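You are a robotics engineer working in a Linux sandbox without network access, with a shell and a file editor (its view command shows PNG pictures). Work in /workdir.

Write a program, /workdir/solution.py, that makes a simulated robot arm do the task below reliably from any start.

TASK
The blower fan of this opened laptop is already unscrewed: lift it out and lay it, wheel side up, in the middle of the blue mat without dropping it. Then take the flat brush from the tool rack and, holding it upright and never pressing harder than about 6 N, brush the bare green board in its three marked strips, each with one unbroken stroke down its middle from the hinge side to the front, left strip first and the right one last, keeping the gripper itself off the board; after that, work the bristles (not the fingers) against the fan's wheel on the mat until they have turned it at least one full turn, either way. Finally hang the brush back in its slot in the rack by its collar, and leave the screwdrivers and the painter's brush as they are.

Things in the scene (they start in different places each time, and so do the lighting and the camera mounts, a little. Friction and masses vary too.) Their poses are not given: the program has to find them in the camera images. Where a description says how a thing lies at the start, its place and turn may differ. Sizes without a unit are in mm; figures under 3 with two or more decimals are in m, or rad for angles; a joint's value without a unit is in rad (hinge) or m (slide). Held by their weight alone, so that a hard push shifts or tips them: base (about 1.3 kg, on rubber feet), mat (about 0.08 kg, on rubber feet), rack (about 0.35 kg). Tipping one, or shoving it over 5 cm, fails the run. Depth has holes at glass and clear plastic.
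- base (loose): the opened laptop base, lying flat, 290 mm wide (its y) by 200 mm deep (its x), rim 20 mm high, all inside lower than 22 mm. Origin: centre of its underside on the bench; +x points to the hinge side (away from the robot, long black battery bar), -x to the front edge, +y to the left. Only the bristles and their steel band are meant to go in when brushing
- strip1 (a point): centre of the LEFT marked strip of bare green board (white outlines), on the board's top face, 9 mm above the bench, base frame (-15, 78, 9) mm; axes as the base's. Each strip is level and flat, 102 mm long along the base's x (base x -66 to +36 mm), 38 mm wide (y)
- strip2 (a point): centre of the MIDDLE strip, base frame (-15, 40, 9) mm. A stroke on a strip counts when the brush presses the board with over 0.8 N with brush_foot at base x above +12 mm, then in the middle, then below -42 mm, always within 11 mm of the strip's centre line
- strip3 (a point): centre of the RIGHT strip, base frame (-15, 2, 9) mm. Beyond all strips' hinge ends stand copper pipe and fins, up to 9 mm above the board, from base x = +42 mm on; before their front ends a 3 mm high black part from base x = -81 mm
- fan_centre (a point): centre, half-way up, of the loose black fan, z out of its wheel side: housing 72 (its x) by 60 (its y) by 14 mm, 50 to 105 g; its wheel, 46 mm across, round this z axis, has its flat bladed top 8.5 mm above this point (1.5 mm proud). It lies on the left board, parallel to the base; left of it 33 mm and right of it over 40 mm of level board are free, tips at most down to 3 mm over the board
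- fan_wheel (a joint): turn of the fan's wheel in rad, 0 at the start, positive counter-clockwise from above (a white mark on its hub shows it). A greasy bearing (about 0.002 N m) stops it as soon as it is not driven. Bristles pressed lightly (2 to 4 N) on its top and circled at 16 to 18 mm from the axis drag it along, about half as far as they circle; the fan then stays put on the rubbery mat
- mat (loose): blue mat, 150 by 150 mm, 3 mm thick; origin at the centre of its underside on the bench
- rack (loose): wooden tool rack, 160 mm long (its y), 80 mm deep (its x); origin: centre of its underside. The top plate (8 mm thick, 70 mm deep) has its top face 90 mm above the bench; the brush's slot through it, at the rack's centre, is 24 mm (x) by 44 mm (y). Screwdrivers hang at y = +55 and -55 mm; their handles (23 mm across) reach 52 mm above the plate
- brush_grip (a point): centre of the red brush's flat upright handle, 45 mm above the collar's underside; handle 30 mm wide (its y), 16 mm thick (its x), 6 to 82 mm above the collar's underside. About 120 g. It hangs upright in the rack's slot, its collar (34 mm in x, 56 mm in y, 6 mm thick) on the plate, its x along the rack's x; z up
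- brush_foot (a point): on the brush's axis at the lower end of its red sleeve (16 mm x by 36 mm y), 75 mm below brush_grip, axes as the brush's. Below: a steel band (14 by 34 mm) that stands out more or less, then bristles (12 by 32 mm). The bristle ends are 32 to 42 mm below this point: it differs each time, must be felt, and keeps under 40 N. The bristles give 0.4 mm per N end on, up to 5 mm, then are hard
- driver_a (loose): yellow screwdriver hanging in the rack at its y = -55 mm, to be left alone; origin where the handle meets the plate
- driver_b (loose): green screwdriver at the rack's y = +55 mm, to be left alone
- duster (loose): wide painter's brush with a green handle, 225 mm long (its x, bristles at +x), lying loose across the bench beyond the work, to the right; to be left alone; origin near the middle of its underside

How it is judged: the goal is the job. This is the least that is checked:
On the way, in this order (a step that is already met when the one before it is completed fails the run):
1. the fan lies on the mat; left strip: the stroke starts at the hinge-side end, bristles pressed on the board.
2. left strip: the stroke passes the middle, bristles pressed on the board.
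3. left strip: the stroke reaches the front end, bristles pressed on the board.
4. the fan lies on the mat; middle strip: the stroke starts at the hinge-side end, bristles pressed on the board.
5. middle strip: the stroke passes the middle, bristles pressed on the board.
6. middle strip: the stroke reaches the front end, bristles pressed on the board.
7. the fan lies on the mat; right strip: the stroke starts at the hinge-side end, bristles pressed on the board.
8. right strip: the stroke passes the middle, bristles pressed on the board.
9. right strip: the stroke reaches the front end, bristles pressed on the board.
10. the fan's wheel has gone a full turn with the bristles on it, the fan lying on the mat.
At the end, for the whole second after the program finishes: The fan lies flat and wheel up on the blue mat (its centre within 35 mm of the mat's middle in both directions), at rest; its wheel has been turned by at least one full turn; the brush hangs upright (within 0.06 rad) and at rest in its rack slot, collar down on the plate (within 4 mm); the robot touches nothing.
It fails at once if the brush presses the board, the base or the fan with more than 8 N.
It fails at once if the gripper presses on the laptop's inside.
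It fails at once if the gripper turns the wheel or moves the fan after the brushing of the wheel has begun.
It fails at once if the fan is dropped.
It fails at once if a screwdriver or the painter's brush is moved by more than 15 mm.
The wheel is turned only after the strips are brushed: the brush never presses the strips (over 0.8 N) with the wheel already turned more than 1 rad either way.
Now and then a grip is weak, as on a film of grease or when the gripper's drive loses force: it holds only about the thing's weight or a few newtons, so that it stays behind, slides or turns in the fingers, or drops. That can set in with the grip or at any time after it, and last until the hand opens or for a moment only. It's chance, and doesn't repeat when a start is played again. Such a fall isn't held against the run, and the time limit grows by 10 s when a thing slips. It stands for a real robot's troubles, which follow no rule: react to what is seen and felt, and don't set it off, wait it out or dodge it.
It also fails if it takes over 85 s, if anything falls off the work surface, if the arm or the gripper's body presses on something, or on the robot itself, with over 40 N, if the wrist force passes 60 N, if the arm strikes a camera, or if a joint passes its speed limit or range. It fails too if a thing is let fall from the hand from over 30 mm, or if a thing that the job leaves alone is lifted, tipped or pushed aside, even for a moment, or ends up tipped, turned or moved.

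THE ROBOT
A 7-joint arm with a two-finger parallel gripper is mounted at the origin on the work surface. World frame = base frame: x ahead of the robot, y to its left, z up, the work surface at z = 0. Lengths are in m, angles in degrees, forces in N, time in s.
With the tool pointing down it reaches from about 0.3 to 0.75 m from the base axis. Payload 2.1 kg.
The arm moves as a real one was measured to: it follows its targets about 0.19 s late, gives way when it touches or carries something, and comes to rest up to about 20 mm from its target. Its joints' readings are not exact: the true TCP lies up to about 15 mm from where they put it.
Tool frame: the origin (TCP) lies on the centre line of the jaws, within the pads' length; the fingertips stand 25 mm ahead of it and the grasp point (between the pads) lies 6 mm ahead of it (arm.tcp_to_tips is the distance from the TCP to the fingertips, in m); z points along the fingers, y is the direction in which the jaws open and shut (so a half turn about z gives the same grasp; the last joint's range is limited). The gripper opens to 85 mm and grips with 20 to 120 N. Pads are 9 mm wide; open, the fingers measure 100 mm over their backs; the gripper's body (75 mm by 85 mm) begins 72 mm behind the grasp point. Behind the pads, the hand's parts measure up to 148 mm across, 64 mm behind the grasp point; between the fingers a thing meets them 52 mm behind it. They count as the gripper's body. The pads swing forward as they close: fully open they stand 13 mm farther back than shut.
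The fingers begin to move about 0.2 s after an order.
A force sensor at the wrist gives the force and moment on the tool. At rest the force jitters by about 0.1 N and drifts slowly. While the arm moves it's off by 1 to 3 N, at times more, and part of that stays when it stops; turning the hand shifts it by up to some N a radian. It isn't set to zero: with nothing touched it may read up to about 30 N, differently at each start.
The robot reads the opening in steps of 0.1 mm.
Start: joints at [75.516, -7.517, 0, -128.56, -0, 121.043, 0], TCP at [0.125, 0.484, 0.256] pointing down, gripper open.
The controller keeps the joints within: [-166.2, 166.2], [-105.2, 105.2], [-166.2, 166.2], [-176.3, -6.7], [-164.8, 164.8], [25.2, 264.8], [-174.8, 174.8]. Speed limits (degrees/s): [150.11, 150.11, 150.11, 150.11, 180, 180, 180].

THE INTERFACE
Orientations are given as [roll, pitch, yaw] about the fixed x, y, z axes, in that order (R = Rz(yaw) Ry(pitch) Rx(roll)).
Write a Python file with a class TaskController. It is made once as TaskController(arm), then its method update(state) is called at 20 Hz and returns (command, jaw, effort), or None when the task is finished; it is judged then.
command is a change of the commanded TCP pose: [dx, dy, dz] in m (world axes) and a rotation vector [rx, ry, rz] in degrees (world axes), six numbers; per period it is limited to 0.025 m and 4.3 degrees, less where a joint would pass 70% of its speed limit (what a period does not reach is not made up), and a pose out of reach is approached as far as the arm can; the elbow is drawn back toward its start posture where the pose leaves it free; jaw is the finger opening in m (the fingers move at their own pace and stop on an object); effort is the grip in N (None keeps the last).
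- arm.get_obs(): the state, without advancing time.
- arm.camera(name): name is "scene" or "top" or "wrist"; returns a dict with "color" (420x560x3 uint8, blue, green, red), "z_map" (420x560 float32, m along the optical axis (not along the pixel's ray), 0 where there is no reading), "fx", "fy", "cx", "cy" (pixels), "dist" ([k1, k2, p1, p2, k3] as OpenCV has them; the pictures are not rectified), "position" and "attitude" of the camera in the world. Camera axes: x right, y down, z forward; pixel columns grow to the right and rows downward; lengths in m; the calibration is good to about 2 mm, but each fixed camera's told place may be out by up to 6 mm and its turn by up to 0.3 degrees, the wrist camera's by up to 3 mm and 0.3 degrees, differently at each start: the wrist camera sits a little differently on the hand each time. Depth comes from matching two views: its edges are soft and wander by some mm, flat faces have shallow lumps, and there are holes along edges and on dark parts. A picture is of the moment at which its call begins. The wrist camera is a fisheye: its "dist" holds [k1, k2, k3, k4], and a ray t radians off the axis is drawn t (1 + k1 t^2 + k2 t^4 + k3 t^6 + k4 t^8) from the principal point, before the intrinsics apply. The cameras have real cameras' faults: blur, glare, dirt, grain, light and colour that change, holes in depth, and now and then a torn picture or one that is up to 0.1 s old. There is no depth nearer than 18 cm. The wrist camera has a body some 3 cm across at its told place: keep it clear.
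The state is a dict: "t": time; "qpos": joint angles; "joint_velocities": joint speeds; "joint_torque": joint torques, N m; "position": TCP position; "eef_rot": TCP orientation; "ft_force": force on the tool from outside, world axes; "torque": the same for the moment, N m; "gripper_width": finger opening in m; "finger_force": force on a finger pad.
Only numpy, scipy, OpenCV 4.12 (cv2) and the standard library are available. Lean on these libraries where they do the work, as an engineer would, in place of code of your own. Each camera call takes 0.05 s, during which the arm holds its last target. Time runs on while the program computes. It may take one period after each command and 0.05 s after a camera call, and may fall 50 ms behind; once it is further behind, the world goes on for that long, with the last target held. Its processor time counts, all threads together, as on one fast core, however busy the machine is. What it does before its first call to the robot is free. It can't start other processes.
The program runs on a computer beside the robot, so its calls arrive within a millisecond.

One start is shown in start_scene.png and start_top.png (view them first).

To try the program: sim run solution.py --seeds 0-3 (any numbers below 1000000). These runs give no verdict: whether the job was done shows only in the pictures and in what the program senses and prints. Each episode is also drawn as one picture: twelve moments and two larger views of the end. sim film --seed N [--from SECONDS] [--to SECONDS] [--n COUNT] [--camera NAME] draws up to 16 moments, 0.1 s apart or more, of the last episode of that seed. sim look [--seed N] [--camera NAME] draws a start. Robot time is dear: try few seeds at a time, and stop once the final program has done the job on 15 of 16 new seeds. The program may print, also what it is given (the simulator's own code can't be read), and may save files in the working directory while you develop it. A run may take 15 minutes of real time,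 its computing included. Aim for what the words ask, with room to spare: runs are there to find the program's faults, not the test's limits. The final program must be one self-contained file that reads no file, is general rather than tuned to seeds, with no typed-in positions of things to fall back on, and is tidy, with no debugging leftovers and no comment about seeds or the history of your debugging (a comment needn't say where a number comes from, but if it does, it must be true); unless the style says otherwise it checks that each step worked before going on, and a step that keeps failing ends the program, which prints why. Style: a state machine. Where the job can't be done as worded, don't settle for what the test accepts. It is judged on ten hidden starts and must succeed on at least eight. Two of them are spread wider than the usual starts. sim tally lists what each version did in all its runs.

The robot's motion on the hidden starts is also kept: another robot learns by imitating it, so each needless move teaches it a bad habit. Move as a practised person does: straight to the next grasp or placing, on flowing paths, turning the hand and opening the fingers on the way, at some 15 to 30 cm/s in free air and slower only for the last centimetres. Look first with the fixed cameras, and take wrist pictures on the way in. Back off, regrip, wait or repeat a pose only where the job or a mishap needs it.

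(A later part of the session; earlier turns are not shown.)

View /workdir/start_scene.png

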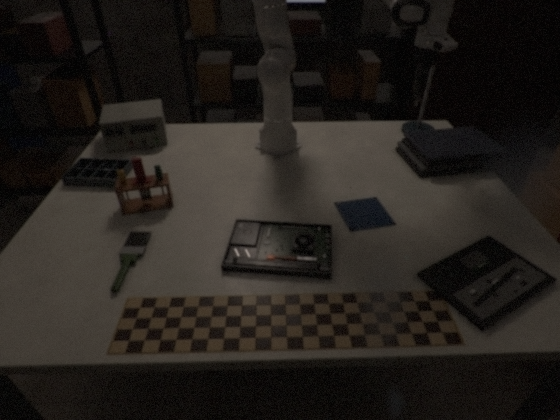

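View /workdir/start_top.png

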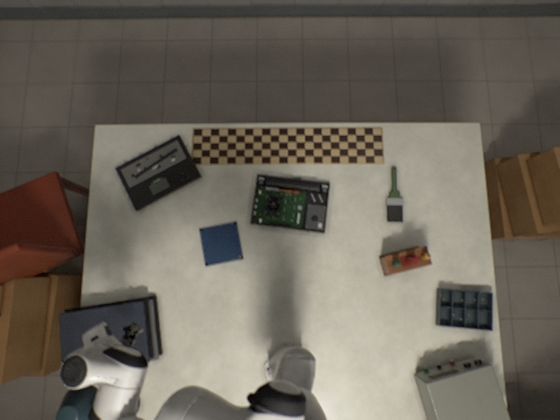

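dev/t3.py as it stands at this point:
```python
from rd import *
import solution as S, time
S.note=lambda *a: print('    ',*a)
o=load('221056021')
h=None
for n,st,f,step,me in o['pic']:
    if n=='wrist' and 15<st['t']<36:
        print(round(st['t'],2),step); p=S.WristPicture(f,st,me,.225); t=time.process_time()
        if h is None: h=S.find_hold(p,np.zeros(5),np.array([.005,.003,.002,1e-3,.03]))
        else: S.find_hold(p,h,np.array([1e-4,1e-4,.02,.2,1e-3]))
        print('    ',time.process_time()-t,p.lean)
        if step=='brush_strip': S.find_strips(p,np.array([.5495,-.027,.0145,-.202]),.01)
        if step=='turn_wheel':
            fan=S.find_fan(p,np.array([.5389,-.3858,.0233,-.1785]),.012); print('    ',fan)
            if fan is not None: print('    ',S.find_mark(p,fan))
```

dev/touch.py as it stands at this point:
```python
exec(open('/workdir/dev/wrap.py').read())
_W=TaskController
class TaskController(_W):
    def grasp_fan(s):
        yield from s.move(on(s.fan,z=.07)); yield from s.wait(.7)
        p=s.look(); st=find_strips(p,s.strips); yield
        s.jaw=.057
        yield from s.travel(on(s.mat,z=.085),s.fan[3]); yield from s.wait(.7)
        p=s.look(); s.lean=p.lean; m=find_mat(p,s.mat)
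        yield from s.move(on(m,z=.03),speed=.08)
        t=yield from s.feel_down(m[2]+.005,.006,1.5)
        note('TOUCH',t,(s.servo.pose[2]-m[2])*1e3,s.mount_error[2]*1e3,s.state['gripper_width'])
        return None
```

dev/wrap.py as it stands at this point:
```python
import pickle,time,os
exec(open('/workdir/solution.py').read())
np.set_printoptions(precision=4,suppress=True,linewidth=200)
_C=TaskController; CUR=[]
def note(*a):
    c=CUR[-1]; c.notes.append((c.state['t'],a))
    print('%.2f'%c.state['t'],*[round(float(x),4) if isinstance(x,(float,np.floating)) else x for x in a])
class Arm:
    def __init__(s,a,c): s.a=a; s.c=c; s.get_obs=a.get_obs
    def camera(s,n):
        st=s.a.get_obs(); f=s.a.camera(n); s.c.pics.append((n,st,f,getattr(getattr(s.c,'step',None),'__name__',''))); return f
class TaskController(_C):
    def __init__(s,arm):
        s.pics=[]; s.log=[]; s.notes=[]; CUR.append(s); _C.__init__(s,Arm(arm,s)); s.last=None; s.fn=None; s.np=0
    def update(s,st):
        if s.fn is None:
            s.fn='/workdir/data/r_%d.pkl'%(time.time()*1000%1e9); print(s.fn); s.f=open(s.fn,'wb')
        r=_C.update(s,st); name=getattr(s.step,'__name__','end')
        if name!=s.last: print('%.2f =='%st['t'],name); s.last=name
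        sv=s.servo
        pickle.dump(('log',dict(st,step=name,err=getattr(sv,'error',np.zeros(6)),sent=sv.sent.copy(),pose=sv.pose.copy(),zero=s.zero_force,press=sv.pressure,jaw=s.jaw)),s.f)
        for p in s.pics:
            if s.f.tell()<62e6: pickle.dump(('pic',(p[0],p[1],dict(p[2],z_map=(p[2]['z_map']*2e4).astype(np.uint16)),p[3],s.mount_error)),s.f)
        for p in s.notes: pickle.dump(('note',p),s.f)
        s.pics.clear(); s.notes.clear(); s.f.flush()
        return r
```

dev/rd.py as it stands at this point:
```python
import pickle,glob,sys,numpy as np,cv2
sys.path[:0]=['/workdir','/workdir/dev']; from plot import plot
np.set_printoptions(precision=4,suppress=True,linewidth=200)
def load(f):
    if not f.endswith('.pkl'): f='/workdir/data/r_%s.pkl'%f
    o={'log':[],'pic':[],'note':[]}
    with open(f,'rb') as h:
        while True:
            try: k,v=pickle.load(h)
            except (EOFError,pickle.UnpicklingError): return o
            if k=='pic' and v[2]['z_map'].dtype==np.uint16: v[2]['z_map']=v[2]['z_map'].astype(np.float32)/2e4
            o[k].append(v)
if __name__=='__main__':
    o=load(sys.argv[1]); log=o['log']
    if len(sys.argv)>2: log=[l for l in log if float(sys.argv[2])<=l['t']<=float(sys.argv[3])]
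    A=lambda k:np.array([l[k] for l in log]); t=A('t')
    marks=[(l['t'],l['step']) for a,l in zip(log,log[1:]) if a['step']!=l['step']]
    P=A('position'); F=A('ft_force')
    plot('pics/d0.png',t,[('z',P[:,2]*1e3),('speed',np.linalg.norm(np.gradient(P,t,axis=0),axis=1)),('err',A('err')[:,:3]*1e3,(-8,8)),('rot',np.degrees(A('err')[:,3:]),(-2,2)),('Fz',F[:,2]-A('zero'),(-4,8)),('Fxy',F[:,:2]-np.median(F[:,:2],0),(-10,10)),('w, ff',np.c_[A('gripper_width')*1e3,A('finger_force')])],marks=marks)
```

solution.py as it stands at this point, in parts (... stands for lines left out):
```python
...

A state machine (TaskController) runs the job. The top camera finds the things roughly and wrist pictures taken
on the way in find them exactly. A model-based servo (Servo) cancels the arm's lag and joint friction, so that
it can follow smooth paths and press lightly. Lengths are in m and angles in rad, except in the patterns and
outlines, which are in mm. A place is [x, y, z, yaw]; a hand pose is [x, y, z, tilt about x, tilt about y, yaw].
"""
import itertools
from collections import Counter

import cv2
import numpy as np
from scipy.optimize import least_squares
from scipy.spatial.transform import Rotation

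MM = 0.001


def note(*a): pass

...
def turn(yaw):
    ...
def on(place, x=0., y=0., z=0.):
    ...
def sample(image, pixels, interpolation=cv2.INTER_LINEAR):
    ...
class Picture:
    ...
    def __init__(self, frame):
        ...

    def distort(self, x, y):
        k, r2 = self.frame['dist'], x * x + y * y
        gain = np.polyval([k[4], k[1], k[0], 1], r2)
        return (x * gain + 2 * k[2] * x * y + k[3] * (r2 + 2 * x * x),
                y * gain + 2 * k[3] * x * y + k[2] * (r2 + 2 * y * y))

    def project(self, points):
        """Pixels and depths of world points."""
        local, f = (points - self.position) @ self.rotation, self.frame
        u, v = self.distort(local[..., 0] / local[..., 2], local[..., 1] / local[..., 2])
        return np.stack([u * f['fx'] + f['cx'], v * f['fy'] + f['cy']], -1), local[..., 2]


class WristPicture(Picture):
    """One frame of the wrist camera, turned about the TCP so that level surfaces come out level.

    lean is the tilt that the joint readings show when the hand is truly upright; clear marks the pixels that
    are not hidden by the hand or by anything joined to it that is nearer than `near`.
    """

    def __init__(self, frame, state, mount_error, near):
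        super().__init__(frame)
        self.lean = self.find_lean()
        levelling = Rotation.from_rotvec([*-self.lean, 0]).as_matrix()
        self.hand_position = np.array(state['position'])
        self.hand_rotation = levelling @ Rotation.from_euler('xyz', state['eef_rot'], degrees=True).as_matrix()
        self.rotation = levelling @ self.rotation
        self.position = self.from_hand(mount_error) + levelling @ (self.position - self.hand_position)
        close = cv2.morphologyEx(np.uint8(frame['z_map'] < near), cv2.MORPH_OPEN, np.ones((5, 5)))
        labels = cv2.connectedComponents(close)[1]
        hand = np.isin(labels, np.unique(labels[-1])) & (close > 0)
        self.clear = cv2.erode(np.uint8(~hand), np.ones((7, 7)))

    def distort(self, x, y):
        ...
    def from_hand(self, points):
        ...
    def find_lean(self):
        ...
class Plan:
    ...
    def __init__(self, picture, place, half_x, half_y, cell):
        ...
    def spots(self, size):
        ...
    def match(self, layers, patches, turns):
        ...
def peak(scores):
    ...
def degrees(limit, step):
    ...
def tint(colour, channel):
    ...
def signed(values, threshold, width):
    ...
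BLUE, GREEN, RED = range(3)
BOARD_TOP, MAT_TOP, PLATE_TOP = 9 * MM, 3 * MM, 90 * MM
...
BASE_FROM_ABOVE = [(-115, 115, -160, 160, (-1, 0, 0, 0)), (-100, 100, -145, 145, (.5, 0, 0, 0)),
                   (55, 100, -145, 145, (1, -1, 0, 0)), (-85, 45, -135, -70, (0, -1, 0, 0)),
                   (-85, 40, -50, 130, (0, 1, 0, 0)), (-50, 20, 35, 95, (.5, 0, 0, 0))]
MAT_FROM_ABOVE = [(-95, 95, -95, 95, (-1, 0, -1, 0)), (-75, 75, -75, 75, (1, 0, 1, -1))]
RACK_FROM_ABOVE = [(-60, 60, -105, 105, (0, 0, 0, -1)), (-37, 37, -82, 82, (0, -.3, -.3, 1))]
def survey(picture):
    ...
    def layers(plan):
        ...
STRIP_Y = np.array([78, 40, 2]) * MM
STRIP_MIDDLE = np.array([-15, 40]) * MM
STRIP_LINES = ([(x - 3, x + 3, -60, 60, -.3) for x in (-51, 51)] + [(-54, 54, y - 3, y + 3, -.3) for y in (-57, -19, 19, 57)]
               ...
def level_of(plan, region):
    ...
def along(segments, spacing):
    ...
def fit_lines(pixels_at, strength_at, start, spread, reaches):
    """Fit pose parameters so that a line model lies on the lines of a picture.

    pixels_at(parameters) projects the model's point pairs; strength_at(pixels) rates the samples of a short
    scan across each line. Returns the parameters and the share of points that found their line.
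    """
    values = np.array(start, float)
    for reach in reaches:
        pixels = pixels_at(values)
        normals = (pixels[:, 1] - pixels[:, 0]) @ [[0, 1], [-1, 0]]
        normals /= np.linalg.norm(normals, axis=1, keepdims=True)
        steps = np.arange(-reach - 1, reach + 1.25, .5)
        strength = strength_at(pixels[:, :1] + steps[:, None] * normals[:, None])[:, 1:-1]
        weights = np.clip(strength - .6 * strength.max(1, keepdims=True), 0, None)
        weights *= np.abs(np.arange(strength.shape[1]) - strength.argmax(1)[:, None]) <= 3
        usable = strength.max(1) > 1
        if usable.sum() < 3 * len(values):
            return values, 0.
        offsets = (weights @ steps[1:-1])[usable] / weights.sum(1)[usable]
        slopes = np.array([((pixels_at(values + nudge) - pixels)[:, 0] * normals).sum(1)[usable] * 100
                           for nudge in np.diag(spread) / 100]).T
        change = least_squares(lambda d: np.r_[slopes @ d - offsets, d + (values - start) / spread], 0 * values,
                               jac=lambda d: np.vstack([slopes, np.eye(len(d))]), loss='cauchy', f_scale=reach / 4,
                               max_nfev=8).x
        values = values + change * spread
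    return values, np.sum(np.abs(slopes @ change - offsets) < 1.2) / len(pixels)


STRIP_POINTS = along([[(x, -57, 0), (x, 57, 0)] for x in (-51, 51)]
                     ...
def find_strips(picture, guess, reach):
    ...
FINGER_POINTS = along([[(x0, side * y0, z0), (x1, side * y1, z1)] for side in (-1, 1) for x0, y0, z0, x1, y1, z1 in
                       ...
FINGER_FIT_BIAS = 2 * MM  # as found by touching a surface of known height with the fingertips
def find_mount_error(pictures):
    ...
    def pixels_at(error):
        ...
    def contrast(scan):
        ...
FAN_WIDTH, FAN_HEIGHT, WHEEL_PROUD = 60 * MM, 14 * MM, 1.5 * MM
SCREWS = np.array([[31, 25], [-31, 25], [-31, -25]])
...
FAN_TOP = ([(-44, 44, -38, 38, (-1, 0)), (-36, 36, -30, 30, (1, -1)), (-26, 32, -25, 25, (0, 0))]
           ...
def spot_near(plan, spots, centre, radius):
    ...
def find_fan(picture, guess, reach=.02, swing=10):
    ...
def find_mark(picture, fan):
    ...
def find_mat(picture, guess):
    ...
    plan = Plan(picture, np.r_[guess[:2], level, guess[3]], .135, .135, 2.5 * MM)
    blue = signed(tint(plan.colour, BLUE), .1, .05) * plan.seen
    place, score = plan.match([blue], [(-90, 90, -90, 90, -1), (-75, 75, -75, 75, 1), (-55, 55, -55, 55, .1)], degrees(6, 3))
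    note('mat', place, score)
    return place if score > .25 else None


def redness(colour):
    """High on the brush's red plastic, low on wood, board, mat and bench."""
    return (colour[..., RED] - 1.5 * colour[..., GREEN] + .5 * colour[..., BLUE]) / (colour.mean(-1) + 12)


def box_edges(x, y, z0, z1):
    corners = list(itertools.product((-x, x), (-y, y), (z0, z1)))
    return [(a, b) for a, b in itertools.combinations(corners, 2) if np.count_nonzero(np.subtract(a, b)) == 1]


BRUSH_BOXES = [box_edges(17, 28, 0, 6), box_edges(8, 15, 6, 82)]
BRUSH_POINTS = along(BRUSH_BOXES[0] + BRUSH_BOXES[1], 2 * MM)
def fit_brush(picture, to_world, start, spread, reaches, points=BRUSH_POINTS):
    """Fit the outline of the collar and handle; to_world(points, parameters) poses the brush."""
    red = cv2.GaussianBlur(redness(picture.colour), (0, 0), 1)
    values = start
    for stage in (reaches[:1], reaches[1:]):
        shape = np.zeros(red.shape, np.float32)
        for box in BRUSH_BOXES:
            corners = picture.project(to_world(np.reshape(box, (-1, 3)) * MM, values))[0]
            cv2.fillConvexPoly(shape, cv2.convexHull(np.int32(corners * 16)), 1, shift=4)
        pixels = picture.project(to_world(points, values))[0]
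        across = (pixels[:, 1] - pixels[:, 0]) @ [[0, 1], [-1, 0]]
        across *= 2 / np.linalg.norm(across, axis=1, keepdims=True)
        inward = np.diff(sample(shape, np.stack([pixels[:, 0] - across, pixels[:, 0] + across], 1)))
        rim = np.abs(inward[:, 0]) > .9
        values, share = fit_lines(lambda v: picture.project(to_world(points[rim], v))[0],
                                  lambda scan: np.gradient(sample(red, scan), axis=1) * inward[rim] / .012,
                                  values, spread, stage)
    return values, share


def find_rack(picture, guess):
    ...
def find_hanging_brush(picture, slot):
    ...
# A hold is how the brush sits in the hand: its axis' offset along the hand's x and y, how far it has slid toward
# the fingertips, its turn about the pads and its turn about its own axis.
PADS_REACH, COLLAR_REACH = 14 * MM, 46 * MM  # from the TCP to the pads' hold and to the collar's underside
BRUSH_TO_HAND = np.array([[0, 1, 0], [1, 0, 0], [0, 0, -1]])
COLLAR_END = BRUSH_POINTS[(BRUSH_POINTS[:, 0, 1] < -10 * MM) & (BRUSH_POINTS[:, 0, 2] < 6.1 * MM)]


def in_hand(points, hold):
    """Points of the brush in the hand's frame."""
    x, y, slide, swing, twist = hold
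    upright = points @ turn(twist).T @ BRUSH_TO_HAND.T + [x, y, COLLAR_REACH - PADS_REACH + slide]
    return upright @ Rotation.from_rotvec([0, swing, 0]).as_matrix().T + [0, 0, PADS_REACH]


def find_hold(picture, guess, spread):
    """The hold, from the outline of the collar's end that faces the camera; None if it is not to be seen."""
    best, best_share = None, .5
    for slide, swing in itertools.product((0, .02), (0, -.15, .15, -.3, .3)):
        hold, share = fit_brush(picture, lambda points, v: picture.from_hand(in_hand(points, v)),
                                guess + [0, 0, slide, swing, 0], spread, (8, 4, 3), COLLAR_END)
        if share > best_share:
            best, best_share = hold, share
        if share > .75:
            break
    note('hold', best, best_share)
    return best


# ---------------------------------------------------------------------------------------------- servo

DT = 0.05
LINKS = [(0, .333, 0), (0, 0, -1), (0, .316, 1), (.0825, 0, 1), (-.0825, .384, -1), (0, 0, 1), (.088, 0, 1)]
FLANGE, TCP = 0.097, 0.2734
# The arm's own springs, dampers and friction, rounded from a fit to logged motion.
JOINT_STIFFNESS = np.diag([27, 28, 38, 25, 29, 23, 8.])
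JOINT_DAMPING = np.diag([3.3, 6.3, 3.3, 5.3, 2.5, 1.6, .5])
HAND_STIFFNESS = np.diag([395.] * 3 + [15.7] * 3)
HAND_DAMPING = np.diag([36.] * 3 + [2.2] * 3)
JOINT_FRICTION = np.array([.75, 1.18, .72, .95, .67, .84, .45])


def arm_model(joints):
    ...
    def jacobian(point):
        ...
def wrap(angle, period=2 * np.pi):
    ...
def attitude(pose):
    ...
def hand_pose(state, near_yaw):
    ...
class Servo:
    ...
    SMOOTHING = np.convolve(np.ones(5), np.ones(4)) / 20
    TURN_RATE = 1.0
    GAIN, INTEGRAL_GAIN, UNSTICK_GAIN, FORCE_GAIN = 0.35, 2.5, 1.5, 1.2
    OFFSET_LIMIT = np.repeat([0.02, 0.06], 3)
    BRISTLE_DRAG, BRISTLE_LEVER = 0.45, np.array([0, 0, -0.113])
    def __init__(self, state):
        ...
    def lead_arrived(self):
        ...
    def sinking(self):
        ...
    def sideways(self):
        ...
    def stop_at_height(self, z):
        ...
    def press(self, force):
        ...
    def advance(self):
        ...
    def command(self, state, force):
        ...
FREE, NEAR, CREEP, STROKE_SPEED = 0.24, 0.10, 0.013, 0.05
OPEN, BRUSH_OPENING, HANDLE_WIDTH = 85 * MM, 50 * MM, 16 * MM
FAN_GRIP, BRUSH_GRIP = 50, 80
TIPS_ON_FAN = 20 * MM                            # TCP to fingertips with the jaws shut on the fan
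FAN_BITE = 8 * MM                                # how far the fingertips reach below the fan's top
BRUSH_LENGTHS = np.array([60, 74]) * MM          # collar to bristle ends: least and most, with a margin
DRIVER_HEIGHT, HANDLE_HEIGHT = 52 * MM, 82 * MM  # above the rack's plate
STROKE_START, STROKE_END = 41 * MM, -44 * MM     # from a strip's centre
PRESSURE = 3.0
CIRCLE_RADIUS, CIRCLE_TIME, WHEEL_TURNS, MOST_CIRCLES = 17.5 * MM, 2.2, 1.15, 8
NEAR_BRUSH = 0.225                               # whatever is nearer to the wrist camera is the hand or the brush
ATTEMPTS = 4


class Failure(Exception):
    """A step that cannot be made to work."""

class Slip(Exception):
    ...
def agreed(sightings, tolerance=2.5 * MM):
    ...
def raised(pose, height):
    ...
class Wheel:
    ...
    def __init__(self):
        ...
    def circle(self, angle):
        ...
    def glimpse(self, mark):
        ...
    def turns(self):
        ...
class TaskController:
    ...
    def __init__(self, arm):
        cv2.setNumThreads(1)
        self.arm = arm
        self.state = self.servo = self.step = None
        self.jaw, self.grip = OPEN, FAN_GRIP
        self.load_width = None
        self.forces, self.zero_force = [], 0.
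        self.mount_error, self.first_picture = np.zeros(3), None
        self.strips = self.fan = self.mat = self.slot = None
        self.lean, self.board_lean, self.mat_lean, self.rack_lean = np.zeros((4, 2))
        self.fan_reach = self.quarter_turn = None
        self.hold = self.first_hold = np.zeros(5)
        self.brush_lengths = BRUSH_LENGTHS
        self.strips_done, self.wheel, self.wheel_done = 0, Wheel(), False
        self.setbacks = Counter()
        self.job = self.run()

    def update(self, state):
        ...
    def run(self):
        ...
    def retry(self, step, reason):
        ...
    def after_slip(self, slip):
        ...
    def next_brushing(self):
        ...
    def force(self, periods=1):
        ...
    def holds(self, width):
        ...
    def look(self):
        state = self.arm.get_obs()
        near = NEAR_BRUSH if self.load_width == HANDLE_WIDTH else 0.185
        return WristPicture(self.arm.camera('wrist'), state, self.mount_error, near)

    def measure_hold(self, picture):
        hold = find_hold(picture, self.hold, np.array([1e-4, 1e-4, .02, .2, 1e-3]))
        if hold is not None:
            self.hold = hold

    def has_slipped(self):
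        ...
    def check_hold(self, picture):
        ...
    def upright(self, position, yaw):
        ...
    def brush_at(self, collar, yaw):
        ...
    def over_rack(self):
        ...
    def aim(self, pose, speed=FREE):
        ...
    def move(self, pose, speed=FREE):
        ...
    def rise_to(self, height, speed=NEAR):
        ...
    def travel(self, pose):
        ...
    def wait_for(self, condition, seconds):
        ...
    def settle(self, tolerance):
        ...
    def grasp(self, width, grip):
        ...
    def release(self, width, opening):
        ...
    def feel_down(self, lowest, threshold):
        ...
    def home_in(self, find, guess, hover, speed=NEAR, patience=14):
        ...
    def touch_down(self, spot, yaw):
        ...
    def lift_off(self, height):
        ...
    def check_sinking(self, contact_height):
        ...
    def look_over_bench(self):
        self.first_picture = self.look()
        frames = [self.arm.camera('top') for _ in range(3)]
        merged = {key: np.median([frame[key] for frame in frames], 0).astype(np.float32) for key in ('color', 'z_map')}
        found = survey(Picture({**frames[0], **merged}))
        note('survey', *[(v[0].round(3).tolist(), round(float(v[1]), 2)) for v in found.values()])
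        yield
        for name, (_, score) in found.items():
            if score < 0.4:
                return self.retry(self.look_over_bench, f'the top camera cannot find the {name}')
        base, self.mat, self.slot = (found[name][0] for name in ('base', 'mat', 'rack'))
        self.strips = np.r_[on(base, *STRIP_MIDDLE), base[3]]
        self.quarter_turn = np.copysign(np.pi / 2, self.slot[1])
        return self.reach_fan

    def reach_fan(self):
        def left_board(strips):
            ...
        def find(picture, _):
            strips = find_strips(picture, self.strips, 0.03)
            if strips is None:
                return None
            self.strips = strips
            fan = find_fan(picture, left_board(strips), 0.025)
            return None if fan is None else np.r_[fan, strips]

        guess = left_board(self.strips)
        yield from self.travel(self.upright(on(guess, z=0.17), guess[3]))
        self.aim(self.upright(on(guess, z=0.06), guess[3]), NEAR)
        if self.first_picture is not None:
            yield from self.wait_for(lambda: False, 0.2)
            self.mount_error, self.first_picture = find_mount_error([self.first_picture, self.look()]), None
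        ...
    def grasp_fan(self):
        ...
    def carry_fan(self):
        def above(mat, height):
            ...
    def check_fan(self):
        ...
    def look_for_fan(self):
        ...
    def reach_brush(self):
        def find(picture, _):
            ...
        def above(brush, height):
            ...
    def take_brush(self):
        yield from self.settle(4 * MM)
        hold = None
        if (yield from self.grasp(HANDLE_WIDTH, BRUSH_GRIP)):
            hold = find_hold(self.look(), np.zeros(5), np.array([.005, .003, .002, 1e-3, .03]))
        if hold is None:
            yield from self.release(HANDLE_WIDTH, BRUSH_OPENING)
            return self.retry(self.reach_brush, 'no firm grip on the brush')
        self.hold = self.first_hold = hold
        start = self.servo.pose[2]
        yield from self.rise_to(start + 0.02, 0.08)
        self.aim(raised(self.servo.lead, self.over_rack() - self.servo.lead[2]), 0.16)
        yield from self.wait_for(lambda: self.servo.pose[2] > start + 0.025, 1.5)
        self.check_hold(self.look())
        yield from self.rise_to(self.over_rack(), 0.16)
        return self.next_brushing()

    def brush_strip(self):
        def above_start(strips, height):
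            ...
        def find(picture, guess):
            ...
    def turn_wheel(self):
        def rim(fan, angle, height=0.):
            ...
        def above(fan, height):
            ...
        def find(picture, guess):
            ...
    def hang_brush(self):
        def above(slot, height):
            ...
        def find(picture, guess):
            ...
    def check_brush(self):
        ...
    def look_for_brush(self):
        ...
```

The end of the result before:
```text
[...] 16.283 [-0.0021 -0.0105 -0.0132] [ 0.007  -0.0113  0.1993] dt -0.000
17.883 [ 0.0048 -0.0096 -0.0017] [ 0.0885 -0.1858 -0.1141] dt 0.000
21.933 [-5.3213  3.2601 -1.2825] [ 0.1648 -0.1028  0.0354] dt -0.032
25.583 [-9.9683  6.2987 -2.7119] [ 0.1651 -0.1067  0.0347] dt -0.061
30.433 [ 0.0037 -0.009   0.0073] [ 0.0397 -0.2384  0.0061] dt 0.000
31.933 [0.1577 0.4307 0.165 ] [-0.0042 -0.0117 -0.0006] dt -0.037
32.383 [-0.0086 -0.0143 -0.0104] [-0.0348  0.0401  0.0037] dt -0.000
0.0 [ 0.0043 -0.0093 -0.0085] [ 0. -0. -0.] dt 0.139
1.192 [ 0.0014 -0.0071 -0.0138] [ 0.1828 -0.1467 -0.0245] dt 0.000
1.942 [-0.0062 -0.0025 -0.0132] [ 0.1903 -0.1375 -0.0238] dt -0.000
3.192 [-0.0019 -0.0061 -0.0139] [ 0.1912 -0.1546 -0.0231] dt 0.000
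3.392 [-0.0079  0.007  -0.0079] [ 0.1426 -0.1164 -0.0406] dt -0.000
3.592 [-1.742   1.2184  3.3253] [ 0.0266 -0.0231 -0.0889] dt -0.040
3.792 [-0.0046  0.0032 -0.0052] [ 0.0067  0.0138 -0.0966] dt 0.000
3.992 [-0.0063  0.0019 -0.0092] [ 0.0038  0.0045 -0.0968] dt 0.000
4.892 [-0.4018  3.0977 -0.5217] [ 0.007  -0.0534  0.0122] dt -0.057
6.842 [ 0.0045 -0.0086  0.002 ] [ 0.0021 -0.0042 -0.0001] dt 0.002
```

```bash
cd /workdir; python3 - <<'E'
s=open('solution.py').read()
def rep(a,b,n=1):
    global s
    assert s.count(a)>=1,a
    s=s.replace(a,b)
a=s.index("    def __init__(self, frame, state, mount_error, near):"); b=s.index("        close = cv2.morphologyEx(np.uint8(frame")
s=s[:a]+'''    def __init__(self, frame, mount, near):
        super().__init__(frame)
        self.hand_position = self.position - self.rotation @ mount.rotation.T @ mount.position
        self.lean = self.find_lean()
        self.rotation = Rotation.from_rotvec([*-self.lean, 0]).as_matrix() @ self.rotation
        self.hand_rotation = self.rotation @ mount.rotation.T
        self.position = self.from_hand(mount.position + mount.error)
'''+s[b:]
rep("class WristPicture(Picture):",'''class Mount:
    """The wrist camera's told pose in the hand's frame, from a frame taken at rest, and the error of its place."""

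    def __init__(self, frame, state):
        from_world = Rotation.from_euler('xyz', state['eef_rot'], degrees=True).inv()
        self.rotation = (from_world * Rotation.from_euler('xyz', frame['attitude'], degrees=True)).as_matrix()
        self.position = from_world.apply(frame['position'] - state['position'])
        self.error = np.zeros(3)


class WristPicture(Picture):''')
rep("""        state = self.arm.get_obs()
        near =""","        near =")
rep("WristPicture(self.arm.camera('wrist'), state, self.mount_error, near)","WristPicture(self.arm.camera('wrist'), self.mount, near)")
rep("self.mount_error, self.first_picture = np.zeros(3), None","self.mount = self.first_picture = None")
rep("self.mount_error, self.first_picture = find","self.mount.error, self.first_picture = find")
rep("        self.first_picture = self.look()\n","        frame = self.arm.camera('wrist')\n        self.mount = Mount(frame, self.state)\n        self.first_picture = WristPicture(frame, self.mount, NEAR_HAND)\n")
rep("else 0.185","else NEAR_HAND")
rep("NEAR_BRUSH = 0.225                               # whatever is nearer to the wrist camera is the hand or the brush","NEAR_HAND, NEAR_BRUSH = 0.185, 0.225             # wrist camera depths within which lie the hand and a held brush")
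a=s.index("        change = least_squares("); b=s.index("        values = values + change * spread")
s=s[:a]+'''        change = np.zeros(len(values))
        for _ in range(5):
            trust = 1 / (1 + ((slopes @ change - offsets) / (reach / 4)) ** 2)
            change = np.linalg.solve(slopes.T * trust @ slopes + np.eye(len(values)),
                                     slopes.T * trust @ offsets - (values - start) / spread)
'''+s[b:]
rep("from scipy.optimize import least_squares\n","")
a=s.index("def redness"); b=s.index("def box_edges"); s=s[:a]+s[b:]
rep("    def project(self, points):",'''    @cached_property
    def redness(self):
        """High on the brush's red plastic, low on wood, board, mat and bench."""
        return cv2.GaussianBlur(self.colour @ np.float32([.5, -1.5, 1]) / (self.colour @ np.full(3, 1 / 3, 'f') + 12), (0, 0), 1)

    def project(self, points):''')
rep("    red = cv2.GaussianBlur(redness(picture.colour), (0, 0), 1)\n    values = start","    red, values = picture.redness, start")
rep("from collections import Counter\n","from collections import Counter\nfrom functools import cached_property\n")
a=s.index("def find_hold"); b=s.index("# ------",a)
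s=s[:a]+'''def find_hold(picture, guess, spread):
    """The hold, from the outline and the depth of the collar's end that faces the camera, or None."""
    def to_world(points, hold):
        return picture.from_hand(in_hand(points, hold))

    best, best_share = None, .5
    for slide, swing in itertools.product((0, .02), (0, -.15, .15, -.3, .3)):
        hold, share = fit_brush(picture, to_world, guess + [0, 0, slide, swing, 0], spread, (8, 4), COLLAR_END)
        pixels, expected = picture.project(to_world(COLLAR_FACE, hold))
        measured = sample(picture.frame['z_map'], pixels[None], cv2.INTER_NEAREST)[0]
        if (measured > 0).mean() > .5:
            hold[2] += np.median((measured - expected)[measured > 0])
            hold, share = fit_brush(picture, to_world, hold, spread * [1, 1, 1e-3, 1, 1], (6, 3), COLLAR_END)
        if share > best_share:
            best, best_share = hold, share
        if share > .7:
            break
    note('hold', best, best_share)
    return best


'''+s[b:]
rep("\n\n\ndef in_hand","\nCOLLAR_FACE = np.array(list(itertools.product(range(-12, 13, 2), range(-24, -18), [6]))) * MM\n\n\ndef in_hand")
rep("np.array([1e-4, 1e-4, .02, .2, 1e-3])","np.array([1e-5, 2e-5, .02, .2, 1e-4])")
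rep("np.array([.005, .003, .002, 1e-3, .03])","np.array([.005, .003, .002, 1e-4, .02])")
open('solution.py','w').write(s)
s=open('dev/wrap.py').read().replace("s.mount_error","s.mount.error.copy()"); open('dev/wrap.py','w').write(s)
s=open('dev/rd.py').read().replace("if __name__","""def wp(o,p,near):
    import solution as S
    m=S.Mount(o['pic'][0][2],o['pic'][0][1]) if o['pic'][0][0]=='wrist' else None; m.error=p[4]; return S.WristPicture(p[2],m,near)
if __name__"""); open('dev/rd.py','w').write(s)
E
cat > dev/t3.py <<'E'
from rd import *
import solution as S, time
S.note=lambda *a: print('    ',*a,end='')
o=load('221056021')
h=None
for pc in o['pic']:
    n,st,f,step,me=pc
    if n=='wrist' and 15<st['t']<39:
        print(round(st['t'],2),end=''); t0=time.process_time(); p=wp(o,pc,.225); t=time.process_time()
        if h is None: h=S.find_hold(p,np.zeros(5),np.array([.005,.003,.002,1e-4,.02]))
        else: S.find_hold(p,h,np.array([1e-5,2e-5,.02,.2,1e-4]))
        print('    %.3f %.3f'%(t-t0,time.process_time()-t))
E
python3 dev/t3.py && sim run dev/wrap.py --seeds 1-2
```

```text
15.28     hold [ 0.0036 -0.0005 -0.0004  0.      0.0188] 0.92    0.011 0.012
16.28     hold [ 0.0036 -0.0005 -0.0009  0.0045  0.0188] 0.92    0.007 0.010
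17.88     hold [ 0.0036 -0.0005 -0.0061  0.8222  0.0188] 0.8076923076923077    0.005 0.037
21.93     hold [ 0.0036 -0.0005 -0.0007  0.      0.0188] 0.84    0.006 0.010
25.58     hold [ 0.0036 -0.0005 -0.0008 -0.006   0.0188] 0.88    0.005 0.010
30.43     hold [ 0.0036 -0.0005 -0.0077  0.8846  0.0188] 0.8076923076923077    0.007 0.042
31.93     hold [ 0.0036 -0.0005 -0.0008  0.0007  0.0188] 0.84    0.006 0.011
32.38     hold [ 0.0036 -0.0005 -0.0007  0.0035  0.0188] 0.92    0.008 0.012
32.83     hold [ 0.0036 -0.0005 -0.0006  0.0009  0.0188] 0.9    0.006 0.011
33.28     hold [ 0.0036 -0.0005 -0.0005  0.0029  0.0188] 0.9    0.007 0.011
33.73     hold [ 0.0036 -0.0006 -0.0009  0.0028  0.0188] 0.84    0.005 0.011
34.18     hold [ 0.0036 -0.0005 -0.0008  0.      0.0188] 0.9    0.007 0.010
34.63     hold [ 0.0036 -0.0006 -0.0006  0.0031  0.0188] 0.82    0.006 0.010
35.08     hold [ 0.0036 -0.0005 -0.0007  0.0004  0.0188] 0.92    0.007 0.011
35.53     hold [ 0.0036 -0.0005 -0.0006  0.0066  0.0188] 0.92    0.006 0.010
35.98     hold [ 0.0036 -0.0006 -0.0007  0.0045  0.0188] 0.88    0.007 0.010
36.43     hold [ 0.0036 -0.0005 -0.0006  0.0015  0.0188] 0.88    0.005 0.010
36.88     hold [ 0.0036 -0.0006 -0.0006  0.0026  0.0188] 0.86    0.008 0.010
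37.33     hold [ 0.0036 -0.0005 -0.0005  0.0021  0.0188] 0.9    0.005 0.011
37.78     hold [ 0.0036 -0.0005 -0.0008  0.006   0.0188] 0.92    0.008 0.010
38.23     hold [ 0.0036 -0.0006 -0.0008  0.0032  0.0188] 0.84    0.005 0.011
38.68     hold [ 0.0036 -0.0005 -0.0005  0.0045  0.0188] 0.88    0.007 0.010
seed 1: stopped at 0.47 s: the program stopped with an error, or used up its computing time (0.47 s, 0.23 s of it while the program computed)
  peaks (forces smoothed over 0.04 s; joint_speed as a share of its limit): {'wrist_N': 0.03, 'joint_speed': 0.0}
  printed:
    Traceback (most recent call last):
      File "/workdir/dev/wrap.py", line 18, in update
        r=_C.update(s,st); name=getattr(s.step,'__name__','end')
      File "<string>", line 723, in update
      File "<string>", line 733, in run
      File "<string>", line 956, in reach_fan
      File "<string>", line 832, in travel
      File "<string>", line 811, in over_rack
    AttributeError: 'Arm' object has no attribute 'tcp_to_tips'
    /workdir/data/r_221731262.pkl
    0.00 survey ([0.56, 0.142, 0.009, 0.18], 0.82) ([0.423, 0.388, 0.003, 0.021], 0.9) ([0.467, -0.307, 0.09, 0.0], 0.92)
    0.00 == look_over_bench
seed 2: stopped at 0.47 s: the program stopped with an error, or used up its computing time (0.47 s, 0.23 s of it while the program computed)
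  peaks (forces smoothed over 0.04 s; joint_speed as a share of its limit): {'wrist_N': 0.03, 'joint_speed': 0.0}
  printed:
    Traceback (most recent call last):
      File "/workdir/dev/wrap.py", line 18, in update
        r=_C.update(s,st); name=getattr(s.step,'__name__','end')
      File "<string>", line 723, in update
      File "<string>", line 733, in run
      File "<string>", line 956, in reach_fan
      File "<string>", line 832, in travel
      File "<string>", line 811, in over_rack
    AttributeError: 'Arm' object has no attribute 'tcp_to_tips'
    /workdir/data/r_221731067.pkl
    0.00 survey ([0.557, -0.036, 0.009, -0.169], 0.82) ([0.481, -0.381, 0.003, -0.209], 0.96) ([0.483, 0.412, 0.09, 0.082], 0.91)
    0.00 == look_over_bench
2 run
```

```bash
cd /workdir; sed -i 's/s.get_obs=a.get_obs/s.get_obs=a.get_obs; s.tcp_to_tips=a.tcp_to_tips/' dev/wrap.py; cat > dev/t6.py <<'E'
from rd import *
import solution as S, time
o=load('221056021'); fl=S.fit_lines
def f2(*a):
    r=fl(*a); print('  ',a[2],a[4],r,len(a[0](a[2]))); return r
S.fit_lines=f2
for pc in o['pic']:
    if round(pc[1]['t'],2) in(17.88,):
        S.find_hold(wp(o,pc,.225),np.array([.0036,-.0005,-.0004,0,.0188]),np.array([1e-5,2e-5,.02,.2,1e-4]))
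E
python3 dev/t6.py
```

```text
   [ 0.0036 -0.0005 -0.0004  0.      0.0188] (8,) (array([ 0.0036, -0.0005,  0.0017,  0.0216,  0.0188]), np.float64(0.78)) 50
   [ 0.0036 -0.0005  0.0017  0.0216  0.0188] (4,) (array([ 0.0036, -0.0005,  0.002 ,  0.0209,  0.0188]), np.float64(0.8)) 50
   [ 0.0036 -0.0005 -0.0007  0.0209  0.0188] (6,) (array([ 0.0036, -0.0005, -0.0007,  0.0023,  0.0188]), np.float64(0.72)) 50
   [ 0.0036 -0.0005 -0.0007  0.0023  0.0188] (3,) (array([ 0.0036, -0.0005, -0.0007,  0.0005,  0.0188]), np.float64(0.74)) 50
```

```bash
cd /workdir; python3 - <<'E'
s=open('solution.py').read()
def rep(a,b,n=1):
    global s
    assert s.count(a)>=1,a
    s=s.replace(a,b)
rep("    best, best_share = None, .5\n","")
a=s.index("        if share > best_share:"); b=s.index("# ------",a)
s=s[:a]+'''        inside, outside = np.median(sample(picture.redness, picture.project(to_world(COLLAR_LIP, hold))[0]), 1)
        if share > .5 and inside - outside > .12 and abs(hold[3]) < .6:
            note('hold', hold, share, inside - outside)
            return hold
    note('no hold')
    return None


'''+s[b:]
rep("\n\n\ndef in_hand","\nCOLLAR_LIP = np.array([[(x, y, z) for x in range(-12, 13, 2)] for y, z in ((-26, 6), (-31, 0))]) * MM\n\n\ndef in_hand")
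open('solution.py','w').write(s)
E
python3 dev/t3.py | head -8; sim run dev/wrap.py --seeds 1-2
```

```text
15.28     hold [ 0.0036 -0.0005 -0.0004  0.      0.0188] 0.92 0.44811288    0.013 0.013
16.28     hold [ 0.0036 -0.0005 -0.0009  0.0045  0.0188] 0.92 0.4401465    0.008 0.012
17.88     hold [ 0.0036 -0.0005 -0.0008  0.002   0.0188] 0.7 0.9708997    0.007 0.011
21.93     hold [ 0.0036 -0.0005 -0.0007  0.      0.0188] 0.84 0.9527222    0.006 0.011
25.58     hold [ 0.0036 -0.0005 -0.0008 -0.006   0.0188] 0.88 0.90410036    0.005 0.011
30.43     hold [ 0.0036 -0.0005 -0.001   0.004   0.0188] 0.6 0.6997743    0.005 0.011
31.93     hold [ 0.0036 -0.0005 -0.0008  0.0007  0.0188] 0.84 0.6656779    0.006 0.012
32.38     hold [ 0.0036 -0.0005 -0.0007  0.0035  0.0188] 0.92 0.66066027    0.008 0.011
seed 1: ran (61.48 s, 0.23 s of it while the program computed)
  peaks (forces smoothed over 0.04 s; joint_speed as a share of its limit): {'wrist_N': 4.8, 'joint_speed': 0.22}
  printed:
    /workdir/data/r_221754988.pkl
    0.00 survey ([0.56, 0.142, 0.009, 0.18], 0.82) ([0.423, 0.388, 0.003, 0.021], 0.9) ([0.467, -0.307, 0.09, 0.0], 0.92)
    0.00 == look_over_bench
    0.47 == reach_fan
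    2.83 mount [-0.0017 -0.0018  0.0025] 0.9608
    3.02 strips [0.5478 0.1687 0.0144 0.1723] 0.9125 0.0141 160
    3.02 fan [0.5427 0.1937 0.0281 0.1444] 0.6451 1.0044 0.0276 3
    3.23 strips [0.5481 0.1685 0.0148 0.1694] 0.9187 0.0141 160
    3.23 fan [0.543  0.1935 0.0281 0.1519] 0.6272 1.0035 0.0277 3
    3.42 strips [0.5484 0.1691 0.015  0.1701] 0.9226 0.0142 155
    3.42 fan [0.543  0.1941 0.0282 0.1505] 0.6431 1.0053 0.0278 3
    3.62 strips [0.5484 0.1692 0.0149 0.1719] 0.9156 0.0143 154
    3.62 fan [0.543  0.1942 0.0283 0.1512] 0.6445 1.0045 0.0279 3
    3.62 == grasp_fan
    5.12 == carry_fan
    6.92 mat [0.4362 0.3843 0.0081 0.0116] 0.5008
    7.12 mat [0.4357 0.3845 0.0081 0.0117] 0.498
    7.33 mat [0.4363 0.3843 0.0082 0.0145] 0.4959
    8.22 fan touch True 0.0
    8.53 == check_fan
    9.07 fan [0.4365 0.3834 0.0222 0.1542] 0.6539 0.9993 0.0219 3
    9.07 == reach_brush
    12.53 rack [ 0.4685 -0.3266  0.0943 -0.0525] 0.7751
    12.53 brush [ 0.4689 -0.3265 -0.0506] 0.8794
    12.72 rack [ 0.4692 -0.3271  0.0944 -0.0528] 0.7505
    12.72 brush [ 0.4693 -0.3268 -0.0524] 0.8636
    12.93 rack [ 0.4693 -0.3268  0.0945 -0.0498] 0.7409
    12.93 brush [ 0.4696 -0.3269 -0.047 ] 0.7411
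    13.62 == take_brush
    14.38 hold [-0.0002 -0.0008 -0.0013  0.      0.0083] 0.86 0.4401
    14.97 hold [-0.0002 -0.0008 -0.0007  0.006   0.0083] 0.58 0.4538
    15.43 == brush_strip
    18.27 no hold
    18.27 strips [0.5471 0.1721 0.0143 0.1702] 1.0 0.0144 77
    18.48 hold [-0.0002 -0.0007 -0.0006  0.008   0.0083] 0.52 1.0231
    18.48 strips [0.5472 0.1682 0.0142 0.1749] 1.0 0.0146 71
    18.68 hold [-0.0002 -0.0007 -0.0006  0.0086  0.0083] 0.54 1.0229
    18.68 strips [0.5472 0.1686 0.0152 0.169 ] 1.0 0.0145 71
    20.18 bristles 0.0676 -3.8372
    22.07 stroke 1.8742 -0.001
    22.82 hold [-0.0002 -0.0007 -0.0008  0.0056  0.0083] 0.62 0.9647
    24.07 bristles 0.0676 -3.7696
    25.98 stroke 1.7356 -0.0013
    26.73 hold [-0.0002 -0.0007 -0.0005  0.0038  0.0083] 0.54 1.0176
    29.0 s: the brush slipped: it gives way; going on with hang_brush
    28.98 == hang_brush
    31.93 hold [-0.0002 -0.0008 -0.0011  0.0165  0.0083] 0.5714 0.444
    31.93 rack [ 0.469  -0.3273  0.0947 -0.0423] 0.6243
    32.12 hold [-0.0002 -0.0007 -0.001   0.016   0.0083] 0.56 0.4483
    32.12 rack [ 0.4691 -0.3264  0.0948 -0.0406] 0.6332
    32.33 hold [-0.0002 -0.0007 -0.0011  0.0153  0.0083] 0.56 0.457
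    32.33 rack [ 0.4695 -0.3265  0.0948 -0.04  ] 0.6226
    32.33 slot moved [0.     0.0005 0.0003 0.011 ]
    33.98 brush touch True 0.0006
    34.23 == reach_brush
    34.33 rack [ 0.471  -0.3262  0.0948 -0.0457] 0.5663
    34.33 brush [ 0.4692 -0.3264 -0.0482] 0.4643
    34.52 rack [ 0.4709 -0.3262  0.0949 -0.0432] 0.5605
    34.52 brush [ 0.4691 -0.3262 -0.0546] 0.5476
    34.92 == take_brush
    35.73 hold [ 0.0005 -0.      0.0006  0.      0.0132] 0.94 0.4539
    36.38 hold [0.0005 0.     0.     0.0055 0.0132] 0.94 0.4331
    36.77 == brush_strip
    39.33 hold [0.0005 0.     0.0004 0.0007 0.0132] 0.92 0.8848
    39.33 strips [0.5468 0.168  0.0155 0.1678] 0.9071 0.0146 140
    39.52 hold [0.0005 0.     0.0004 0.0008 0.0132] 0.94 0.9865
    39.52 strips [0.5467 0.1678 0.0151 0.1686] 1.0 0.0146 139
    39.73 hold [0.0005 0.     0.0007 0.0031 0.0132] 0.9 0.9879
    39.73 strips [0.5469 0.1681 0.0152 0.1694] 1.0 0.0146 140
    40.83 bristles 0.0671 -3.8419
    42.73 stroke 2.0436 -0.0008
    42.92 == turn_wheel
    44.67 hold [0.0005 0.     0.0001 0.0056 0.0132] 0.9184 0.6941
    44.67 fan [0.4369 0.3827 0.0222 0.1466] 0.4517 1.0131 0.0216 2
    44.67 mark [0.0069 0.0014]
    44.67 wheel 0.0 0.0
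    44.88 hold [ 0.0005 -0.      0.0002  0.0059  0.0132] 0.898 0.6851
    44.88 fan [0.4368 0.382  0.0216 0.1549] 0.4406 1.0201 0.0216 2
    44.88 mark [0.0074 0.001 ]
    44.88 wheel -0.01 0.0
    45.08 hold [ 0.0005 -0.      0.0005  0.0084  0.0132] 0.9388 0.6971
    45.08 fan [0.4368 0.3819 0.0216 0.1497] 0.4565 1.0236 0.0218 2
    45.08 mark [0.007  0.0015]
    45.08 wheel 0.001 0.0
    46.17 bristles 0.0676 -3.8157
    48.27 hold [ 0.0005 -0.      0.0004  0.0038  0.0132] 0.92 0.6991
    48.27 fan [0.4367 0.3821 0.0217 0.1339] 0.4164 1.0125 0.0218 2
    48.27 mark [0.0054 0.0045]
    48.27 wheel 0.0794 0.7727
    48.77 hold [ 0.0005 -0.      0.0005  0.0042  0.0132] 0.96 0.6963
    48.77 fan [0.4371 0.3828 0.0217 0.1651] 0.5323 1.0012 0.0219 3
    48.77 mark [-0.0077 -0.0005]
    48.77 wheel 0.4782 1.0
    50.42 hold [ 0.0005 -0.      0.0002  0.0022  0.0132] 0.94 0.6986
    50.42 fan [0.4363 0.3826 0.0217 0.1368] 0.4276 1.0174 0.0219 2
    50.42 mark [0.0052 0.0043]
    50.42 wheel 1.0785 1.75
    51.02 hold [ 0.0005 -0.      0.0008  0.0066  0.0132] 0.92 0.6992
    51.02 fan [0.4369 0.382  0.0217 0.1468] 0.5402 1.014 0.0219 3
    51.02 mark None
    51.02 wheel 1.213 2.0227
    52.62 hold [ 0.0005 -0.      0.0003  0.003   0.0132] 0.98 0.7004
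    52.62 fan [0.4373 0.3826 0.0217 0.1583] 0.4258 1.0161 0.0218 2
    52.62 mark [0.005  0.0046]
    52.62 wheel 1.0846 2.75
    53.62 hold [ 0.0005 -0.      0.0004  0.0035  0.0132] 0.88 0.6889
    53.62 fan [0.4373 0.3823 0.0217 0.1569] 0.4507 1.0231 0.022 2
    53.62 mark [-0.0076  0.0006]
    53.62 wheel 1.4542 3.0
    53.62 == hang_brush
    57.02 hold [ 0.0005  0.     -0.0001  0.0146  0.0132] 0.86 0.4608
    57.02 rack [ 0.4685 -0.3272  0.0945 -0.0421] 0.6116
    57.23 hold [0.0005 0.     0.0001 0.0126 0.0132] 0.68 0.4408
    57.23 rack [ 0.4694 -0.3267  0.0946 -0.0398] 0.6233
    57.42 hold [ 0.0005  0.     -0.      0.0117  0.0132] 0.76 0.4437
    57.42 rack [ 0.4693 -0.3273  0.0946 -0.0403] 0.6306
    57.42 slot moved [-0.0016 -0.0008 -0.0002  0.0044]
    59.02 brush touch True 0.0011
    59.27 == check_brush
    60.12 rack [ 0.4697 -0.3266  0.0948 -0.0451] 0.7983
    60.12 brush [ 0.4688 -0.3261 -0.0356] 0.6685
    Done; the wheel made 1.45 turns.
    60.12 == end
seed 2: ran (50.59 s, 0.24 s of it while the program computed)
  peaks (forces smoothed over 0.04 s; joint_speed as a share of its limit): {'wrist_N': 5.24, 'joint_speed': 0.26}
  printed:
    /workdir/data/r_221754855.pkl
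    0.00 survey ([0.557, -0.036, 0.009, -0.169], 0.82) ([0.481, -0.381, 0.003, -0.209], 0.96) ([0.483, 0.412, 0.09, 0.082], 0.91)
    0.00 == look_over_bench
    0.49 == reach_fan
    3.34 mount [-0.0027  0.0007  0.0012] 0.9216
    3.59 strips [ 0.55   -0.0035  0.0149 -0.1967] 0.775 0.014 160
    3.59 fan [ 0.555   0.0229  0.028  -0.2393] 0.6598 1.0084 0.0276 3
    3.79 strips [ 0.55   -0.002   0.0151 -0.1768] 0.8875 0.0141 160
    3.79 fan [ 0.5549  0.0236  0.0281 -0.2238] 0.6535 1.0076 0.0277 3
    3.99 strips [ 0.5501 -0.002   0.0109 -0.1779] 0.8987 0.0141 158
    3.99 fan [ 0.5547  0.024   0.0281 -0.2209] 0.6698 0.9886 0.0278 3
    4.19 strips [ 0.5504 -0.0021  0.0124 -0.175 ] 0.8636 0.0142 154
    4.19 fan [ 0.5552  0.0241  0.0282 -0.2234] 0.6663 0.9967 0.0279 3
    4.19 == grasp_fan
    5.64 == carry_fan
    8.19 mat [ 0.4806 -0.389   0.009  -0.2139] 0.4689
    8.39 mat [ 0.4803 -0.3889  0.0089 -0.2232] 0.4522
    8.59 mat [ 0.4807 -0.39    0.009  -0.2239] 0.4185
    9.49 fan touch True 0.0001
    9.79 == check_fan
    10.34 fan [ 0.4807 -0.3897  0.023  -0.2133] 0.664 0.9996 0.0227 3
    10.34 == reach_brush
    14.24 rack [0.4887 0.4107 0.0948 0.0644] 0.861
    14.24 brush [0.4887 0.4108 0.0725] 0.8196
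    14.44 rack [0.4887 0.4116 0.095  0.0615] 0.8921
    14.44 brush [0.4884 0.4111 0.0714] 0.8377
    14.64 rack [0.4889 0.4112 0.0951 0.0622] 0.8398
    14.64 brush [0.4884 0.4116 0.0739] 0.8503
    15.34 == take_brush
    16.09 hold [ 0.0033 -0.0002 -0.0013  0.      0.0059] 0.96 0.3065
    16.69 hold [ 0.0033 -0.0002 -0.0016 -0.008   0.0059] 0.94 0.1445
    17.14 == brush_strip
    19.34 hold [ 0.0033 -0.0002 -0.0014 -0.0066  0.0059] 0.92 0.7105
    19.34 strips [ 0.5497 -0.0019  0.0162 -0.177 ] 1.0 0.0147 146
    19.54 hold [ 0.0033 -0.0002 -0.0013 -0.0073  0.0059] 0.92 0.6762
    19.54 strips [ 0.5494 -0.0019  0.0157 -0.1776] 1.0 0.0148 146
    19.74 hold [ 0.0033 -0.0002 -0.0014 -0.0072  0.0059] 0.96 0.6935
    19.74 strips [ 0.5498 -0.0015  0.0155 -0.1767] 1.0 0.0148 145
    21.49 bristles 0.064 -9.9596
    23.39 stroke 1.6791 -0.0012
    24.14 hold [ 0.0033 -0.0002 -0.0016 -0.0146  0.0059] 0.92 0.7223
    25.24 bristles 0.064 -10.235
    27.14 stroke 1.5595 -0.0012
    27.89 hold [ 0.0033 -0.0002 -0.0015 -0.0113  0.0059] 0.92 0.7265
    29.09 bristles 0.0639 -9.8298
    30.99 stroke 1.6988 -0.0012
    31.19 == turn_wheel
    33.29 hold [ 0.0033 -0.0002 -0.0015 -0.0059  0.0059] 0.84 0.5282
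    33.29 fan [ 0.4791 -0.3907  0.023  -0.2415] 0.498 1.0143 0.0223 2
    33.29 mark [ 0.0066 -0.0006]
    33.29 wheel 0.0 0.0
    33.49 hold [ 0.0033 -0.0002 -0.0016 -0.0056  0.0059] 0.88 0.5284
    33.49 fan [ 0.4793 -0.3907  0.0223 -0.2443] 0.4943 1.0122 0.0223 2
    33.49 mark [ 0.0063 -0.0004]
    33.49 wheel 0.0032 0.0
    33.69 hold [ 0.0033 -0.0002 -0.0017 -0.0057  0.0059] 0.9 0.5297
    33.69 fan [ 0.4794 -0.3909  0.0223 -0.2393] 0.4865 1.0192 0.0225 2
    33.69 mark [ 0.0064 -0.0007]
    33.69 wheel -0.0031 0.0
    34.84 bristles 0.0646 -9.9064
    36.94 hold [ 0.0033 -0.0002 -0.0016 -0.0089  0.0059] 0.9 0.538
    36.94 fan [ 0.4796 -0.3906  0.0224 -0.2419] 0.4588 1.0048 0.0228 2
    36.94 mark [-0.0047  0.0051]
    36.94 wheel 0.382 0.7727
    37.49 hold [ 0.0033 -0.0002 -0.0014 -0.0058  0.0059] 0.9 0.535
    37.49 fan [ 0.48   -0.3897  0.0224 -0.2157] 0.56 1.0062 0.0223 3
    37.49 mark None
    37.49 wheel 0.4808 1.0227
    39.14 hold [ 0.0033 -0.0002 -0.0017 -0.0103  0.0059] 0.9 0.5481
    39.14 fan [ 0.4795 -0.3899  0.0224 -0.2573] 0.445 1.0084 0.0227 2
    39.14 mark None
    39.14 wheel 0.7774 1.7727
    39.69 hold [ 0.0033 -0.0002 -0.0014 -0.0055  0.0058] 0.92 0.5304
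    39.69 fan [ 0.4792 -0.3901  0.0224 -0.2084] 0.5406 1.0061 0.0222 3
    39.69 mark None
    39.69 wheel 0.8763 2.0227
    41.34 hold [ 0.0033 -0.0002 -0.0016 -0.0096  0.0059] 0.92 0.5397
    41.34 fan [ 0.4797 -0.3907  0.0224 -0.239 ] 0.4653 1.0025 0.0226 2
    41.34 mark [-0.0045  0.0055]
    41.34 wheel 1.3743 2.7727
    42.34 hold [ 0.0033 -0.0002 -0.0017 -0.006   0.0059] 0.86 0.5275
    42.34 fan [ 0.4795 -0.3909  0.0224 -0.236 ] 0.4958 1.0141 0.0223 2
    42.34 mark [-0.0061  0.0028]
    42.34 wheel 1.4449 3.0
    42.34 == hang_brush
    46.14 hold [ 0.0033 -0.0002 -0.002  -0.0018  0.0059] 0.82 0.2822
    46.14 rack [0.4887 0.4111 0.0949 0.0579] 0.6104
    46.34 hold [ 0.0033 -0.0001 -0.0017 -0.0031  0.0059] 0.84 0.2912
    46.34 rack [0.4886 0.4108 0.095  0.0594] 0.6311
    46.54 hold [ 0.0033 -0.0001 -0.0014  0.0004  0.0059] 0.92 0.2785
    46.54 rack [0.4888 0.411  0.0952 0.0637] 0.6174
    46.54 slot moved [-0.0001 -0.0004  0.     -0.0003]
    48.14 brush touch True 0.0007
    48.39 == check_brush
    49.24 rack [0.4884 0.4115 0.0954 0.0558] 0.8091
    49.24 brush [0.4872 0.412  0.0681] 0.8105
    Done; the wheel made 1.44 turns.
    49.24 == end
seed 1 drawn, picture: /workdir/pics/film_20_1.png
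seed 2 drawn, picture: /workdir/pics/film_20_2.png
2 run
```

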